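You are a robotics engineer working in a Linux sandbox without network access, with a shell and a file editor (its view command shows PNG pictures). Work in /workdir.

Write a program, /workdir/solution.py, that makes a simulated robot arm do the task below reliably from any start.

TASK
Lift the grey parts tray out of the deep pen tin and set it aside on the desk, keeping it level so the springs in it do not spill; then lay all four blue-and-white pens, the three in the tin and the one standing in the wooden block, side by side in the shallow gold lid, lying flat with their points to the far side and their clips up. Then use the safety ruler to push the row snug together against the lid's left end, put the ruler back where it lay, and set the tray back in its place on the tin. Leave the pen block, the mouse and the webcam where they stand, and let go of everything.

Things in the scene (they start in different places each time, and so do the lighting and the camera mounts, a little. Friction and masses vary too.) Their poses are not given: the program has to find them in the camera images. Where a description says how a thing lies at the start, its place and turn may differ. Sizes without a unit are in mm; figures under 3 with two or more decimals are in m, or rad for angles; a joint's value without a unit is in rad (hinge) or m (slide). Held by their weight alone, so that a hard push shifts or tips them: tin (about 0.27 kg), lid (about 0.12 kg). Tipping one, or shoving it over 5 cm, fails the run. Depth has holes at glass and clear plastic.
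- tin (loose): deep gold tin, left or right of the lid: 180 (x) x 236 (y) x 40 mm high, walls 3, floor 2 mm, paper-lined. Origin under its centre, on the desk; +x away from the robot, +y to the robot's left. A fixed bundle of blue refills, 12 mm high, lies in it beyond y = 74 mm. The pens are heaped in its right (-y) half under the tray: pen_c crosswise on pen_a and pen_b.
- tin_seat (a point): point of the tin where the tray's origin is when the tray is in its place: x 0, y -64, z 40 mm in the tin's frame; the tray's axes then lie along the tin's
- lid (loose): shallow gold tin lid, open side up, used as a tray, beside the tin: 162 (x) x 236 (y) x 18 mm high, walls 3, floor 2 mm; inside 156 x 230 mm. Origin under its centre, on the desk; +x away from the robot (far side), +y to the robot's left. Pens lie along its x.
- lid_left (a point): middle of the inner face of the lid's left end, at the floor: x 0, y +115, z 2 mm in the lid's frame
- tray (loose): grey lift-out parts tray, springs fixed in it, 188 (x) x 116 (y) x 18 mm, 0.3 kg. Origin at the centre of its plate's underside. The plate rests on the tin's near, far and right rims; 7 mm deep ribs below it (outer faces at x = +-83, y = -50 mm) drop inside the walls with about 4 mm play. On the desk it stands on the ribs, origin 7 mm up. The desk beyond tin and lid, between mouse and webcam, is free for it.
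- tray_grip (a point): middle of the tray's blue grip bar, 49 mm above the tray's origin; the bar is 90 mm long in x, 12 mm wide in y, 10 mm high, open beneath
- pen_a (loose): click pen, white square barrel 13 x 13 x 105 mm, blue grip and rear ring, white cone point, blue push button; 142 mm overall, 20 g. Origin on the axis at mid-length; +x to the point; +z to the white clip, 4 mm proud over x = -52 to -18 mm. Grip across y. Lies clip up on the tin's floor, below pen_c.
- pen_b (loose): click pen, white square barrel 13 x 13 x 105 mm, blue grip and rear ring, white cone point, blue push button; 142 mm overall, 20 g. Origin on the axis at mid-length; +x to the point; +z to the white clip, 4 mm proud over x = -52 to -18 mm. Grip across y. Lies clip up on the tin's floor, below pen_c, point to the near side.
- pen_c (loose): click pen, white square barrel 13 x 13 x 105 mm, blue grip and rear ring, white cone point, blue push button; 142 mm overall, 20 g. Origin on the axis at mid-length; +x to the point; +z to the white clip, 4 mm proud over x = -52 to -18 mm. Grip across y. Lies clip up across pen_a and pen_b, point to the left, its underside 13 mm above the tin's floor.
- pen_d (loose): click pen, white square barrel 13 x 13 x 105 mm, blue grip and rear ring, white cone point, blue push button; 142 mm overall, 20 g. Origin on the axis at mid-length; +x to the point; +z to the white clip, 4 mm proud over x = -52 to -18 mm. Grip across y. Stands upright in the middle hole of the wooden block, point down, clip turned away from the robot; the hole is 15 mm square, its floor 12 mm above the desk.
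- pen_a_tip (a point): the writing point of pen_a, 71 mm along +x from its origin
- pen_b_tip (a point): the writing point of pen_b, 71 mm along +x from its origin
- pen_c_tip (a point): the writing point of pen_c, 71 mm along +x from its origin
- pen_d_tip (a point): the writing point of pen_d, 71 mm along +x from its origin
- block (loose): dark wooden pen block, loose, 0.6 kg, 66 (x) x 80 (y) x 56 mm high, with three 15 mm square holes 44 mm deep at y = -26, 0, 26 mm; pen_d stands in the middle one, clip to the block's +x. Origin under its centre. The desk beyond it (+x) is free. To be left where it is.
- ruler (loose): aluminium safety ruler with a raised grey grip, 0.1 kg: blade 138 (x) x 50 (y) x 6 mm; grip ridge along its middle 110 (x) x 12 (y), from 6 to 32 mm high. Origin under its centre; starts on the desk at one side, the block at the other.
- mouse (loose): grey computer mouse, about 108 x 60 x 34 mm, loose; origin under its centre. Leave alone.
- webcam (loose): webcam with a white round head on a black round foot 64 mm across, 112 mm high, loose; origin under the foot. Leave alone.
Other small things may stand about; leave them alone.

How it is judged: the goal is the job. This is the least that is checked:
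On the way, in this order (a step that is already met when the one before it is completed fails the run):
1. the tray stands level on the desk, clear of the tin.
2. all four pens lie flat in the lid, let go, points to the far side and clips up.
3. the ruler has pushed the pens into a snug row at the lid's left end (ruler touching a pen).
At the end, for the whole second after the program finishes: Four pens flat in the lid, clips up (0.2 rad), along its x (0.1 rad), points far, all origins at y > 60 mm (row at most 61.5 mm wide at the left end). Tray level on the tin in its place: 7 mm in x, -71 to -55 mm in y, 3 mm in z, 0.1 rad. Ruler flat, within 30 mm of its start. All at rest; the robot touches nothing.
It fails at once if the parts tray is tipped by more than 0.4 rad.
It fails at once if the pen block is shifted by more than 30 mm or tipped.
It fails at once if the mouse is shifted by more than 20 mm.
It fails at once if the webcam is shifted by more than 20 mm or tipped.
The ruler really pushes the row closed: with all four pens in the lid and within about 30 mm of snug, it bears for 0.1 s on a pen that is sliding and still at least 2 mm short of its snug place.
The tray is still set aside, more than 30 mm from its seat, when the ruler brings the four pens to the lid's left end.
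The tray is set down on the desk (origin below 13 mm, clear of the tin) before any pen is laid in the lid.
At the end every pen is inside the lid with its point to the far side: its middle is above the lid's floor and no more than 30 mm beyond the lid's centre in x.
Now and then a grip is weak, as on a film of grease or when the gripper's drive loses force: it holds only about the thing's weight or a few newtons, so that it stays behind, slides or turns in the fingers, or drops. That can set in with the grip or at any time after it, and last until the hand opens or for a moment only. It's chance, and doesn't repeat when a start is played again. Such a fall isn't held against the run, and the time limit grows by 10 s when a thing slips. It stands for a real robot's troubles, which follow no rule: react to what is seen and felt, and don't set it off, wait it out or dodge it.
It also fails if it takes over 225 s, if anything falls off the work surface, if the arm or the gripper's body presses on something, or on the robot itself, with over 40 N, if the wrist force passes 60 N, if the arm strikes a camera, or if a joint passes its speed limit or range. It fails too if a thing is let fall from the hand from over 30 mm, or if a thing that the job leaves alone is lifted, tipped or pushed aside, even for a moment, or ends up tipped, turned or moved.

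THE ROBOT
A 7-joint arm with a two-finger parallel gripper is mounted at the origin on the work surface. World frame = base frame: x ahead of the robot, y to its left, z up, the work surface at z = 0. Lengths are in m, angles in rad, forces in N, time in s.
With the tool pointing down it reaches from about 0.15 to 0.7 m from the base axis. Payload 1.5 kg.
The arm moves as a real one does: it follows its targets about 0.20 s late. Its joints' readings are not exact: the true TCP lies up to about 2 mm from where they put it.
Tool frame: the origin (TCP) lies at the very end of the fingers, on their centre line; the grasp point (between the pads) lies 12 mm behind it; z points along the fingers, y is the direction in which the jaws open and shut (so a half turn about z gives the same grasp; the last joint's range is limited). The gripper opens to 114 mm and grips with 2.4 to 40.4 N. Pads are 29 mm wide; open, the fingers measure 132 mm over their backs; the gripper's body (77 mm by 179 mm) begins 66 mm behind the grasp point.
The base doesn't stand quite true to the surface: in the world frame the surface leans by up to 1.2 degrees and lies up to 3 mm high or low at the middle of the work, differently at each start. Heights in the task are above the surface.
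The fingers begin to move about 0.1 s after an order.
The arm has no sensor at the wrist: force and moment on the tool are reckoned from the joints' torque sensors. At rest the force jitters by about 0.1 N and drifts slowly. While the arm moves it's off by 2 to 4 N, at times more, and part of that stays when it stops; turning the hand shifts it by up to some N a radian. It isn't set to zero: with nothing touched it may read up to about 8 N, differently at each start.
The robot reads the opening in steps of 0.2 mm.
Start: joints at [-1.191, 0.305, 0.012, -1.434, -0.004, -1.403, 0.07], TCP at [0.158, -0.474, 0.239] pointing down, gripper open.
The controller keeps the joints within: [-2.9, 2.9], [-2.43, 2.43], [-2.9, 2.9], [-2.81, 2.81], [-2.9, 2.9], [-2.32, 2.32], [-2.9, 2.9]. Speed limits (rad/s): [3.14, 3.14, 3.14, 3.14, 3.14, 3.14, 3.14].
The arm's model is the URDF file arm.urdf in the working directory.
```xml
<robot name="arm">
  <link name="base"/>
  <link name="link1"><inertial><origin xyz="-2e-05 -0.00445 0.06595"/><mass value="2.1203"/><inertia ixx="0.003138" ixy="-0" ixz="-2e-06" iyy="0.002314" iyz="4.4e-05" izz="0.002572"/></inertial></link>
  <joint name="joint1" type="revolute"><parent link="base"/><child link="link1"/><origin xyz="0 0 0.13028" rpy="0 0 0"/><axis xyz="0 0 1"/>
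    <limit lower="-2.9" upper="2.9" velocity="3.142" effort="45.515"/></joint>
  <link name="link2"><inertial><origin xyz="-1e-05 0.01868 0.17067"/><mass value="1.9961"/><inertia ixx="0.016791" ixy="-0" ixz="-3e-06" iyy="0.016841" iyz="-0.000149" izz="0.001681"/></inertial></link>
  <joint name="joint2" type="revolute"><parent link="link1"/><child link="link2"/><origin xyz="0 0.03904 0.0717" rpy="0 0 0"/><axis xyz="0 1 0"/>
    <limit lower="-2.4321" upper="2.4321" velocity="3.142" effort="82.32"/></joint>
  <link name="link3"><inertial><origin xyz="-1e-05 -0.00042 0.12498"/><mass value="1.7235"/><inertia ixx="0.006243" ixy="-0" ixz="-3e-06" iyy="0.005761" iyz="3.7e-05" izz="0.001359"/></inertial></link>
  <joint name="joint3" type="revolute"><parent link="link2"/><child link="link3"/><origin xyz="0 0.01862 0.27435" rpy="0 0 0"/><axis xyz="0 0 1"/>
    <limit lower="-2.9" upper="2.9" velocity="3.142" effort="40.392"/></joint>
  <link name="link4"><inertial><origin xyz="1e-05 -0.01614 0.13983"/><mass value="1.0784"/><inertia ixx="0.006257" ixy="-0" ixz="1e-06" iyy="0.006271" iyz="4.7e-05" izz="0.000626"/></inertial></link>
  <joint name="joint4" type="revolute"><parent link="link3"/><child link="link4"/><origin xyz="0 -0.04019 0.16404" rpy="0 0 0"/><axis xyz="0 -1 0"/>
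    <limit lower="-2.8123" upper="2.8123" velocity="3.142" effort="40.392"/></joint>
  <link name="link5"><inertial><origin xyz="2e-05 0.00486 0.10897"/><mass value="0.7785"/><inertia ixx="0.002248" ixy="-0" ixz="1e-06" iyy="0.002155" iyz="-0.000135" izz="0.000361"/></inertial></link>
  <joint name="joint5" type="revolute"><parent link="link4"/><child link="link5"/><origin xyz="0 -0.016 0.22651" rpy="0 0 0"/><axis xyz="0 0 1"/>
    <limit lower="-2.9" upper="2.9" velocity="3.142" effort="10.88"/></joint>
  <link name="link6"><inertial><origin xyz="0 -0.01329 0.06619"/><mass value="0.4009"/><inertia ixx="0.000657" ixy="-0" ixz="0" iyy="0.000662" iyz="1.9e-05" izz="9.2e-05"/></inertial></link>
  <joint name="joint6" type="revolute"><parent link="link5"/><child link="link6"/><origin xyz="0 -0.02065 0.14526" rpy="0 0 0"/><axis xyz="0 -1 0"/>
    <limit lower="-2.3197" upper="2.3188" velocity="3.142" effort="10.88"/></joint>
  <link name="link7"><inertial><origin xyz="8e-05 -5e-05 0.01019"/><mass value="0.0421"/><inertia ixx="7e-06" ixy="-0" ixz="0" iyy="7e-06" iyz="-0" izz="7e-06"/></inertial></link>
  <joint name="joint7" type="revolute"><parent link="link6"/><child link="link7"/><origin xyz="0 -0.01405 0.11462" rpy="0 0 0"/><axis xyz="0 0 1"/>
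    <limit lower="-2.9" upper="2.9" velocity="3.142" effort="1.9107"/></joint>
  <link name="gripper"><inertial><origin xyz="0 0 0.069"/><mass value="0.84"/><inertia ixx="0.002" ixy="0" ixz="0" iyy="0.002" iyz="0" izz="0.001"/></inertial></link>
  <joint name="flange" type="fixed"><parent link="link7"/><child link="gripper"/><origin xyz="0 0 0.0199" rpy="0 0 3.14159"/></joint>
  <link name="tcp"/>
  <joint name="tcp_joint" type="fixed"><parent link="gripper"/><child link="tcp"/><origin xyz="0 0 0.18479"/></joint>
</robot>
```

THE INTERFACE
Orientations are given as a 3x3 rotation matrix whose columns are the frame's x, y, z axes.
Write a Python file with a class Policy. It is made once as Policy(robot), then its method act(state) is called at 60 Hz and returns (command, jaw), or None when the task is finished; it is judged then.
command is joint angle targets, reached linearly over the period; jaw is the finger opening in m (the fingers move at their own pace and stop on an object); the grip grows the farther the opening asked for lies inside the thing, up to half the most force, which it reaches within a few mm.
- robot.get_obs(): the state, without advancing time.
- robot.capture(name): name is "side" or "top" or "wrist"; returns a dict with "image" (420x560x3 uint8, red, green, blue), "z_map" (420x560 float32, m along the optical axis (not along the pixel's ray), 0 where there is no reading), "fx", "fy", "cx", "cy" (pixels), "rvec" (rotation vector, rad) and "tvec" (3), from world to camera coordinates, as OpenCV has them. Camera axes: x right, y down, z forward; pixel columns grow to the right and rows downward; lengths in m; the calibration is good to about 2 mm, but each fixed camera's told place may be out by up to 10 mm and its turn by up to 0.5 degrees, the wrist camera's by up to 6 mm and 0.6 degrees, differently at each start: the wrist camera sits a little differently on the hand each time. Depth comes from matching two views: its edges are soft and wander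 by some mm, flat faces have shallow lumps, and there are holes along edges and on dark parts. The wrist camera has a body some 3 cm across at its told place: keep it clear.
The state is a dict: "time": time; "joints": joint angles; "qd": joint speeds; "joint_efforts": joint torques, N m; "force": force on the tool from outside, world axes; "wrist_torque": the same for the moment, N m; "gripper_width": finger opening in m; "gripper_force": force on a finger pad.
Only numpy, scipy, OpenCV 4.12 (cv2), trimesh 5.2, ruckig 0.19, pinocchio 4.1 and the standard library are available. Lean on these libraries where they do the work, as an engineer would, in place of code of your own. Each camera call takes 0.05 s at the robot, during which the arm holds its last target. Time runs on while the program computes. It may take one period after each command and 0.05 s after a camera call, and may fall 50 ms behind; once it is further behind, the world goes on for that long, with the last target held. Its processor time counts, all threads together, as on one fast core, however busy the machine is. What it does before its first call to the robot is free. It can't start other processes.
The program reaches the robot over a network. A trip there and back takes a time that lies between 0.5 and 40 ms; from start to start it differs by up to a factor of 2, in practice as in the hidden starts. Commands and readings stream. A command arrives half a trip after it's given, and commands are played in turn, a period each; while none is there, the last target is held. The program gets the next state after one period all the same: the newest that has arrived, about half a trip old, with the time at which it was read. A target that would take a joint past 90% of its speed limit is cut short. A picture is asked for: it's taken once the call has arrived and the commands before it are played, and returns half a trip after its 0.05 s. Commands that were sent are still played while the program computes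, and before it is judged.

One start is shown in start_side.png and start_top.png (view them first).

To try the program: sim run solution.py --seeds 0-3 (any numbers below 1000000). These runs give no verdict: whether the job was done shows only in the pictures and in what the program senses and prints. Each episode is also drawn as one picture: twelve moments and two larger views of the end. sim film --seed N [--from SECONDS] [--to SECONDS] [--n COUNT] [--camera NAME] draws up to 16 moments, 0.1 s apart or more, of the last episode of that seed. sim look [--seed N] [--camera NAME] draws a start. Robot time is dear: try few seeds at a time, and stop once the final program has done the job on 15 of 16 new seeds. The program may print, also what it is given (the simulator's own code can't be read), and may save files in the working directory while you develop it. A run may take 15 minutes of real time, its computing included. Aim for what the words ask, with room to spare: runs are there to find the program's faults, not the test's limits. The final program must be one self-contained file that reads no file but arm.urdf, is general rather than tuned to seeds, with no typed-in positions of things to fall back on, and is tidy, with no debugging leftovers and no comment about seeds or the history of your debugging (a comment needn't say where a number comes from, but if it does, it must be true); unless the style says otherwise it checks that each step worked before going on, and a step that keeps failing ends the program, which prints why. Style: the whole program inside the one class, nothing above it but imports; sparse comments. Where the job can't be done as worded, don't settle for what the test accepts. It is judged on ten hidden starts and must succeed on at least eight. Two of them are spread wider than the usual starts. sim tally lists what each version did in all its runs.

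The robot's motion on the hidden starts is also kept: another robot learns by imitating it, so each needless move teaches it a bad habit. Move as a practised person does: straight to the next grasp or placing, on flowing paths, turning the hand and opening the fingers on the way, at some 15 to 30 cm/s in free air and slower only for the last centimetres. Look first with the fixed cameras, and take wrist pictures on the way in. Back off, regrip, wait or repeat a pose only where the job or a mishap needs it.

View /workdir/start_side.png

View /workdir/start_top.png

```bash
cd /workdir; ls -la; sim --help; cat arm.urdf | head -50; nproc; which python python3; python3 -c "import cv2, pinocchio, ruckig; print(cv2.__version__)"; python3 -c "import matplotlib"
```

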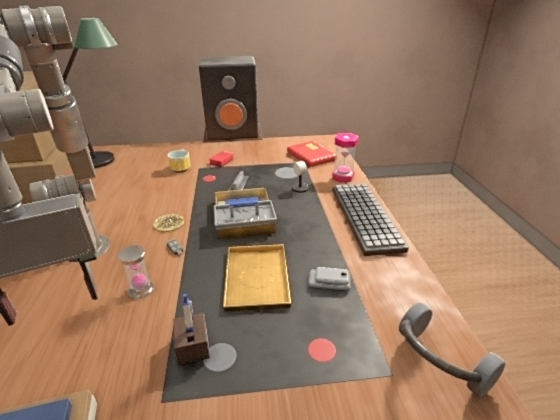

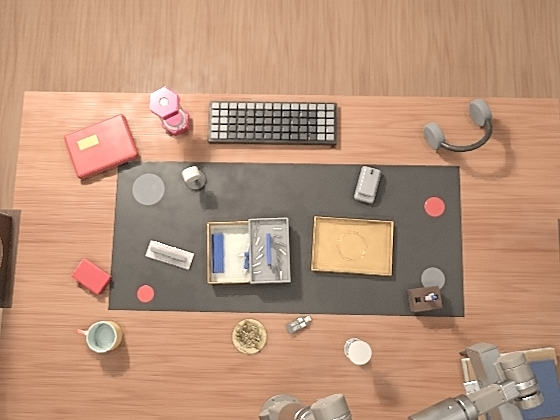

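```text
total 640
drwxr-xr-x  3 agent agent   4096 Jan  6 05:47 .
drwxr-xr-x 23 root  root    4096 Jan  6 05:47 ..
-rw-r--r--  1 agent agent   3461 Jan  1  1970 arm.urdf
drwxr-xr-x  2 agent agent   4096 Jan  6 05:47 pics
-rw-r--r--  1 agent agent 312280 Jan  1  1970 start_side.png
-rw-r--r--  1 agent agent 320707 Jan  1  1970 start_top.png
usage: sim [-h] {run,look,film,tally} ...

positional arguments:
  {run,look,film,tally}

options:
  -h, --help            show this help message and exit
<robot name="arm">
  <link name="base"/>
  <link name="link1"><inertial><origin xyz="-2e-05 -0.00445 0.06595"/><mass value="2.1203"/><inertia ixx="0.003138" ixy="-0" ixz="-2e-06" iyy="0.002314" iyz="4.4e-05" izz="0.002572"/></inertial></link>
  <joint name="joint1" type="revolute"><parent link="base"/><child link="link1"/><origin xyz="0 0 0.13028" rpy="0 0 0"/><axis xyz="0 0 1"/>
    <limit lower="-2.9" upper="2.9" velocity="3.142" effort="45.515"/></joint>
  <link name="link2"><inertial><origin xyz="-1e-05 0.01868 0.17067"/><mass value="1.9961"/><inertia ixx="0.016791" ixy="-0" ixz="-3e-06" iyy="0.016841" iyz="-0.000149" izz="0.001681"/></inertial></link>
  <joint name="joint2" type="revolute"><parent link="link1"/><child link="link2"/><origin xyz="0 0.03904 0.0717" rpy="0 0 0"/><axis xyz="0 1 0"/>
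    <limit lower="-2.4321" upper="2.4321" velocity="3.142" effort="82.32"/></joint>
  <link name="link3"><inertial><origin xyz="-1e-05 -0.00042 0.12498"/><mass value="1.7235"/><inertia ixx="0.006243" ixy="-0" ixz="-3e-06" iyy="0.005761" iyz="3.7e-05" izz="0.001359"/></inertial></link>
  <joint name="joint3" type="revolute"><parent link="link2"/><child link="link3"/><origin xyz="0 0.01862 0.27435" rpy="0 0 0"/><axis xyz="0 0 1"/>
    <limit lower="-2.9" upper="2.9" velocity="3.142" effort="40.392"/></joint>
  <link name="link4"><inertial><origin xyz="1e-05 -0.01614 0.13983"/><mass value="1.0784"/><inertia ixx="0.006257" ixy="-0" ixz="1e-06" iyy="0.006271" iyz="4.7e-05" izz="0.000626"/></inertial></link>
  <joint name="joint4" type="revolute"><parent link="link3"/><child link="link4"/><origin xyz="0 -0.04019 0.16404" rpy="0 0 0"/><axis xyz="0 -1 0"/>
    <limit lower="-2.8123" upper="2.8123" velocity="3.142" effort="40.392"/></joint>
  <link name="link5"><inertial><origin xyz="2e-05 0.00486 0.10897"/><mass value="0.7785"/><inertia ixx="0.002248" ixy="-0" ixz="1e-06" iyy="0.002155" iyz="-0.000135" izz="0.000361"/></inertial></link>
  <joint name="joint5" type="revolute"><parent link="link4"/><child link="link5"/><origin xyz="0 -0.016 0.22651" rpy="0 0 0"/><axis xyz="0 0 1"/>
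    <limit lower="-2.9" upper="2.9" velocity="3.142" effort="10.88"/></joint>
  <link name="link6"><inertial><origin xyz="0 -0.01329 0.06619"/><mass value="0.4009"/><inertia ixx="0.000657" ixy="-0" ixz="0" iyy="0.000662" iyz="1.9e-05" izz="9.2e-05"/></inertial></link>
  <joint name="joint6" type="revolute"><parent link="link5"/><child link="link6"/><origin xyz="0 -0.02065 0.14526" rpy="0 0 0"/><axis xyz="0 -1 0"/>
    <limit lower="-2.3197" upper="2.3188" velocity="3.142" effort="10.88"/></joint>
  <link name="link7"><inertial><origin xyz="8e-05 -5e-05 0.01019"/><mass value="0.0421"/><inertia ixx="7e-06" ixy="-0" ixz="0" iyy="7e-06" iyz="-0" izz="7e-06"/></inertial></link>
  <joint name="joint7" type="revolute"><parent link="link6"/><child link="link7"/><origin xyz="0 -0.01405 0.11462" rpy="0 0 0"/><axis xyz="0 0 1"/>
    <limit lower="-2.9" upper="2.9" velocity="3.142" effort="1.9107"/></joint>
  <link name="gripper"><inertial><origin xyz="0 0 0.069"/><mass value="0.84"/><inertia ixx="0.002" ixy="0" ixz="0" iyy="0.002" iyz="0" izz="0.001"/></inertial></link>
  <joint name="flange" type="fixed"><parent link="link7"/><child link="gripper"/><origin xyz="0 0 0.0199" rpy="0 0 3.14159"/></joint>
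  <link name="tcp"/>
  <joint name="tcp_joint" type="fixed"><parent link="gripper"/><child link="tcp"/><origin xyz="0 0 0.18479"/></joint>
</robot>4
/bin/python
/bin/python3
4.12.0
Traceback (most recent call last):
  File "<string>", line 1, in <module>
    import matplotlib
ModuleNotFoundError: No module named 'matplotlib'
```

```bash
cd /workdir; sim run --help; sim look --help; sim film --help; sim tally; ls pics; for s in 1 2 3 4 5 6; do sim look --seed $s --camera top; done
```

```text
usage: sim run [-h] [--seeds SEEDS] [--film] program

positional arguments:
  program

options:
  -h, --help     show this help message and exit
  --seeds SEEDS
  --film
usage: sim look [-h] [--seed SEED] [--camera CAMERA]

options:
  -h, --help       show this help message and exit
  --seed SEED
  --camera CAMERA
usage: sim film [-h] [--seed SEED] [--from START] [--to STOP] [--n N]
                [--camera CAMERA]

options:
  -h, --help       show this help message and exit
  --seed SEED
  --from START
  --to STOP
  --n N
  --camera CAMERA
no runs yet
picture: /workdir/pics/look_1.png
picture: /workdir/pics/look_2.png
picture: /workdir/pics/look_3.png
picture: /workdir/pics/look_4.png
picture: /workdir/pics/look_5.png
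picture: /workdir/pics/look_6.png
```

```bash
cd /workdir; python3 -c "
import cv2,numpy as np
im=[cv2.imread(f'pics/look_{s}.png') for s in range(1,7)]
print(im[0].shape)
cv2.imwrite('m.png',np.vstack([np.hstack(im[:3]),np.hstack(im[3:])]))"
```

View /workdir/m.png

```text
(420, 560, 3)
```

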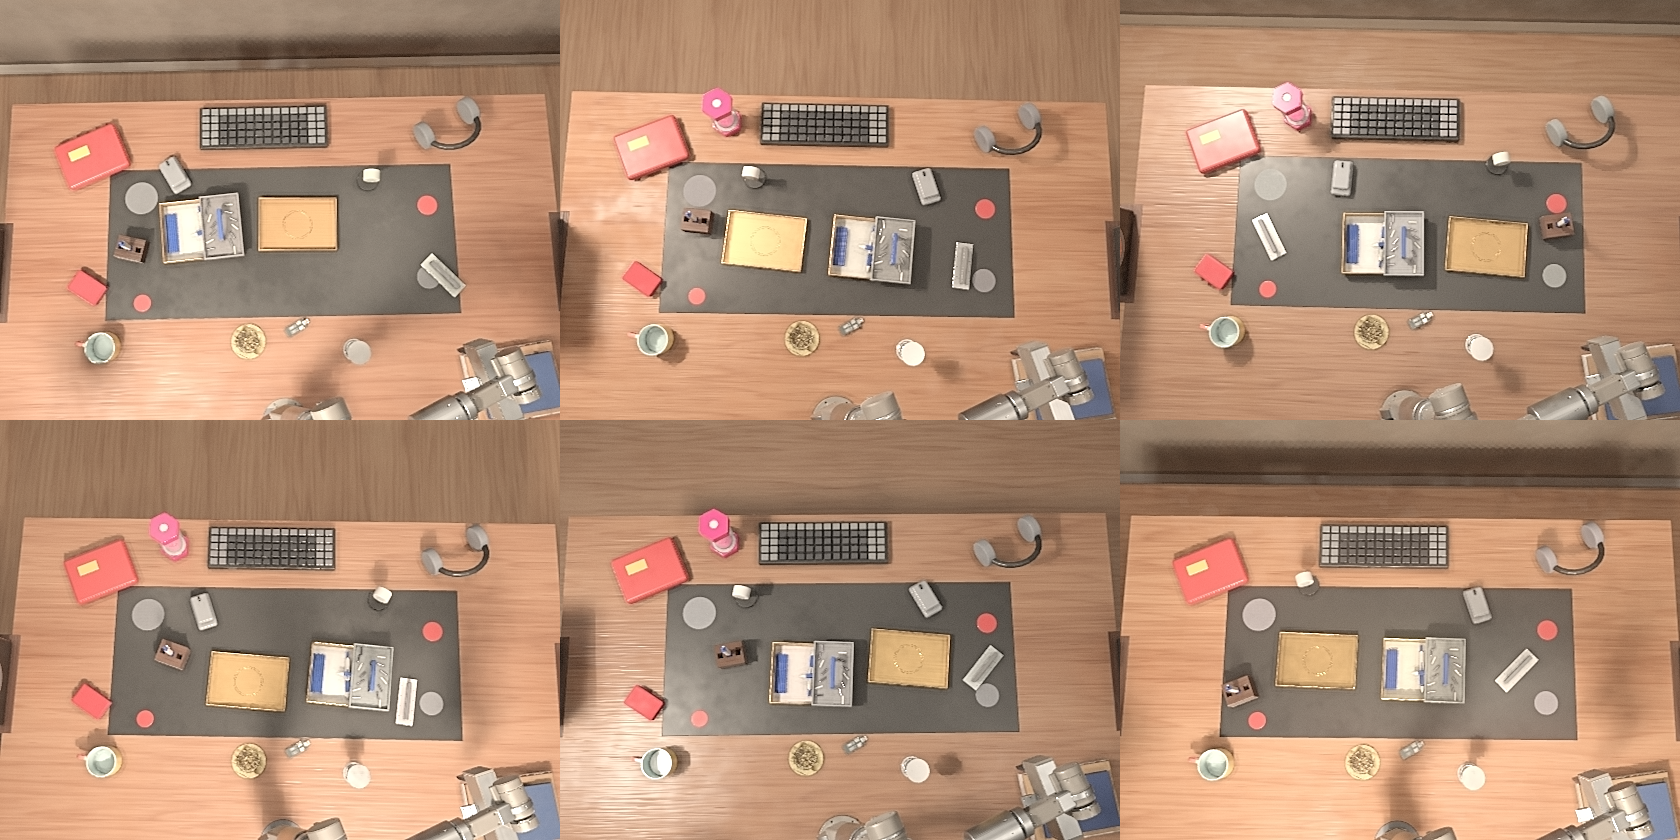

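```bash
cd /workdir; mkdir -p d; cat > probe0.py <<'E'
import numpy as np, pickle, time, os
class Policy:
    def __init__(s, robot):
        s.r=robot
    def act(s, st):
        d={n:s.r.capture(n) for n in ('top','side','wrist')}
        d['st']=st
        k=len([f for f in os.listdir('d') if f.startswith('s0_')])
        pickle.dump(d,open(f'd/s0_{k}.pkl','wb'))
        print(st)
        return None
E
sim run probe0.py --seeds 0-7; ls d pics
```

```text
seed 0: ran (1.52 s)
  peaks (forces smoothed over 0.04 s; joint_speed as a share of its limit): {'wrist_N': 0.26, 'joint_speed': 0.01}
  printed:
    {'time': 0.0, 'joints': array([-1.18960772e+00,  3.04898947e-01,  1.46069939e-02, -1.43392585e+00,
            1.13137766e-03, -1.40335839e+00,  6.77328801e-02]), 'qd': array([ 0.00458477, -0.00112021, -0.00222571,  0.00030852, -0.00280363,
            0.00471053,  0.00235332]), 'joint_efforts': array([ -1.21258476, -21.05793391,  -1.54087127,  11.92562214,
            -1.05407081,   0.18119826,   0.08305153]), 'force': array([ 1.67889573,  1.60685372, -2.58813987]), 'wrist_torque': array([ 0.26582762, -0.15998143,  0.07207618]), 'gripper_force': 0.0, 'gripper_width': 0.114208}
seed 1: ran (1.53 s)
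  peaks (forces smoothed over 0.04 s; joint_speed as a share of its limit): {'wrist_N': 0.48, 'joint_speed': 0.01}
  printed:
    {'time': 0.0, 'joints': array([-1.19318536e+00,  3.04944971e-01,  1.45007243e-02, -1.43872587e+00,
            1.29017985e-03, -1.40269230e+00,  6.74578130e-02]), 'qd': array([-0.00960085, -0.00061502,  0.00365784,  0.00146689,  0.00053931,
            0.00109636,  0.00779835]), 'joint_efforts': array([ 8.29063126e-01, -2.07777229e+01, -7.91695991e-03,  8.06733612e+00,
           -2.34824273e-01, -5.89355768e-01, -1.56221281e-02]), 'force': array([-0.20827388, -2.68688689, -0.69855063]), 'wrist_torque': array([-0.00815975, -0.00060007, -0.0218261 ]), 'gripper_force': 0.0, 'gripper_width': 0.114208}
seed 2: ran (1.51 s)
  peaks (forces smoothed over 0.04 s; joint_speed as a share of its limit): {'wrist_N': 0.32, 'joint_speed': 0.0}
  printed:
    {'time': 0.0, 'joints': array([-1.18895837e+00,  3.04925094e-01,  1.46354271e-02, -1.43872275e+00,
           -1.93957776e-04, -1.40266942e+00,  6.86666661e-02]), 'qd': array([ 0.00085217,  0.0003751 ,  0.00027774, -0.00233708, -0.00315145,
            0.00124989,  0.00028729]), 'joint_efforts': array([-8.73204615e-02, -2.09237845e+01, -6.03261729e-01,  9.19699678e+00,
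           -6.30420760e-01, -1.59367222e-01,  2.71343401e-03]), 'force': array([-0.14000993, -0.07423414, -2.52845518]), 'wrist_torque': array([ 0.04709765, -0.19036178,  0.00072978]), 'gripper_force': 0.0, 'gripper_width': 0.114208}
seed 3: ran (1.52 s)
  peaks (forces smoothed over 0.04 s; joint_speed as a share of its limit): {'wrist_N': 0.08, 'joint_speed': 0.0}
  printed:
    {'time': 0.0, 'joints': array([-1.18892211e+00,  3.04927385e-01,  1.46169876e-02, -1.43877870e+00,
           -2.98442882e-04, -1.39997222e+00,  6.73348625e-02]), 'qd': array([-7.15588153e-04,  8.80637211e-04, -1.82915771e-03, -4.47642109e-05,
           -4.84401119e-03,  3.78043821e-03,  5.11668146e-05]), 'joint_efforts': array([-1.16829301e+00, -1.90948468e+01, -1.22340208e+00,  7.71777927e+00,
           -5.69306507e-01, -1.86652608e-02,  5.94502648e-02]), 'force': array([1.10960564, 0.76118783, 1.5991062 ]), 'wrist_torque': array([-0.01909603, -0.08193733,  0.04438691]), 'gripper_force': 0.0, 'gripper_width': 0.114208}
seed 4: ran (1.55 s)
  peaks (forces smoothed over 0.04 s; joint_speed as a share of its limit): {'wrist_N': 0.36, 'joint_speed': 0.01}
  printed:
    {'time': 0.0, 'joints': array([-1.19324393e+00,  3.04919646e-01,  1.45167074e-02, -1.43870552e+00,
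            1.07264080e-03, -1.40279423e+00,  6.78214121e-02]), 'qd': array([-0.00960749, -0.00129176, -0.00123809,  0.00165029,  0.00011724,
           -0.00237224, -0.00705009]), 'joint_efforts': array([  1.92722358, -20.15400313,   1.18726013,   8.65969844,
             0.70918813,  -0.17564418,   0.1653029 ]), 'force': array([-3.62986327, -1.00009319, -0.69762666]), 'wrist_torque': array([-0.167408  ,  0.51391775,  0.18113299]), 'gripper_force': 0.0, 'gripper_width': 0.114208}
seed 5: ran (1.56 s)
  peaks (forces smoothed over 0.04 s; joint_speed as a share of its limit): {'wrist_N': 0.18, 'joint_speed': 0.0}
  printed:
    {'time': 0.0, 'joints': array([-1.18914469e+00,  3.04889601e-01,  1.44778659e-02, -1.43397583e+00,
           -4.18625488e-04, -1.40588884e+00,  6.78516412e-02]), 'qd': array([-0.00385816, -0.00258021, -0.00246657,  0.00015183,  0.00470321,
           -0.00169725,  0.00029147]), 'joint_efforts': array([ 3.74014189e-01, -1.97131731e+01, -2.78455434e-03,  1.00528126e+01,
            6.21467514e-02, -7.84514040e-01, -1.33084628e-01]), 'force': array([-0.30619686, -1.64478382, -0.56527404]), 'wrist_torque': array([-0.59731506,  0.16469922, -0.14697498]), 'gripper_force': 0.0, 'gripper_width': 0.114208}
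seed 6: ran (1.51 s)
  peaks (forces smoothed over 0.04 s; joint_speed as a share of its limit): {'wrist_N': 0.33, 'joint_speed': 0.01}
  printed:
    {'time': 0.0, 'joints': array([-1.19312351e+00,  3.09442348e-01,  1.45053591e-02, -1.43398680e+00,
            9.92317754e-04, -1.40088528e+00,  6.74983126e-02]), 'qd': array([-0.00212521, -0.00224797, -0.00356463,  0.00161205,  0.0078827 ,
           -0.00365165,  0.00376737]), 'joint_efforts': array([  0.28258038, -14.97385772,  -0.09147667,  11.46820729,
            -0.64069643,   0.57876841,  -0.43237495]), 'force': array([-0.169878  ,  2.65246833,  0.16133569]), 'wrist_torque': array([ 0.40681452,  0.05354963, -0.43086661]), 'gripper_force': 0.0, 'gripper_width': 0.114208}
seed 7: ran (1.51 s)
  peaks (forces smoothed over 0.04 s; joint_speed as a share of its limit): {'wrist_N': 0.19, 'joint_speed': 0.0}
  printed:
    {'time': 0.0, 'joints': array([-1.18900769e+00,  3.04922225e-01,  1.45753799e-02, -1.43398965e+00,
           -2.36763677e-04, -1.40437590e+00,  7.12919103e-02]), 'qd': array([ 0.00143016, -0.00017542,  0.00355648, -0.00061682,  0.00467789,
            0.00173486, -0.00021546]), 'joint_efforts': array([ -0.30760868, -19.89701643,  -0.77009741,  10.03074302,
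            -0.37326953,  -0.59563189,  -0.06937693]), 'force': array([ 0.65883887, -1.76647925,  0.00291278]), 'wrist_torque': array([-0.20728691, -0.07244613, -0.07050198]), 'gripper_force': 0.0, 'gripper_width': 0.114208}
8 run
d:
s0_0.pkl
s0_1.pkl
s0_2.pkl
s0_3.pkl
s0_4.pkl
s0_5.pkl
s0_6.pkl
s0_7.pkl

pics:
look_1.png
look_2.png
look_3.png
look_4.png
look_5.png
look_6.png
```

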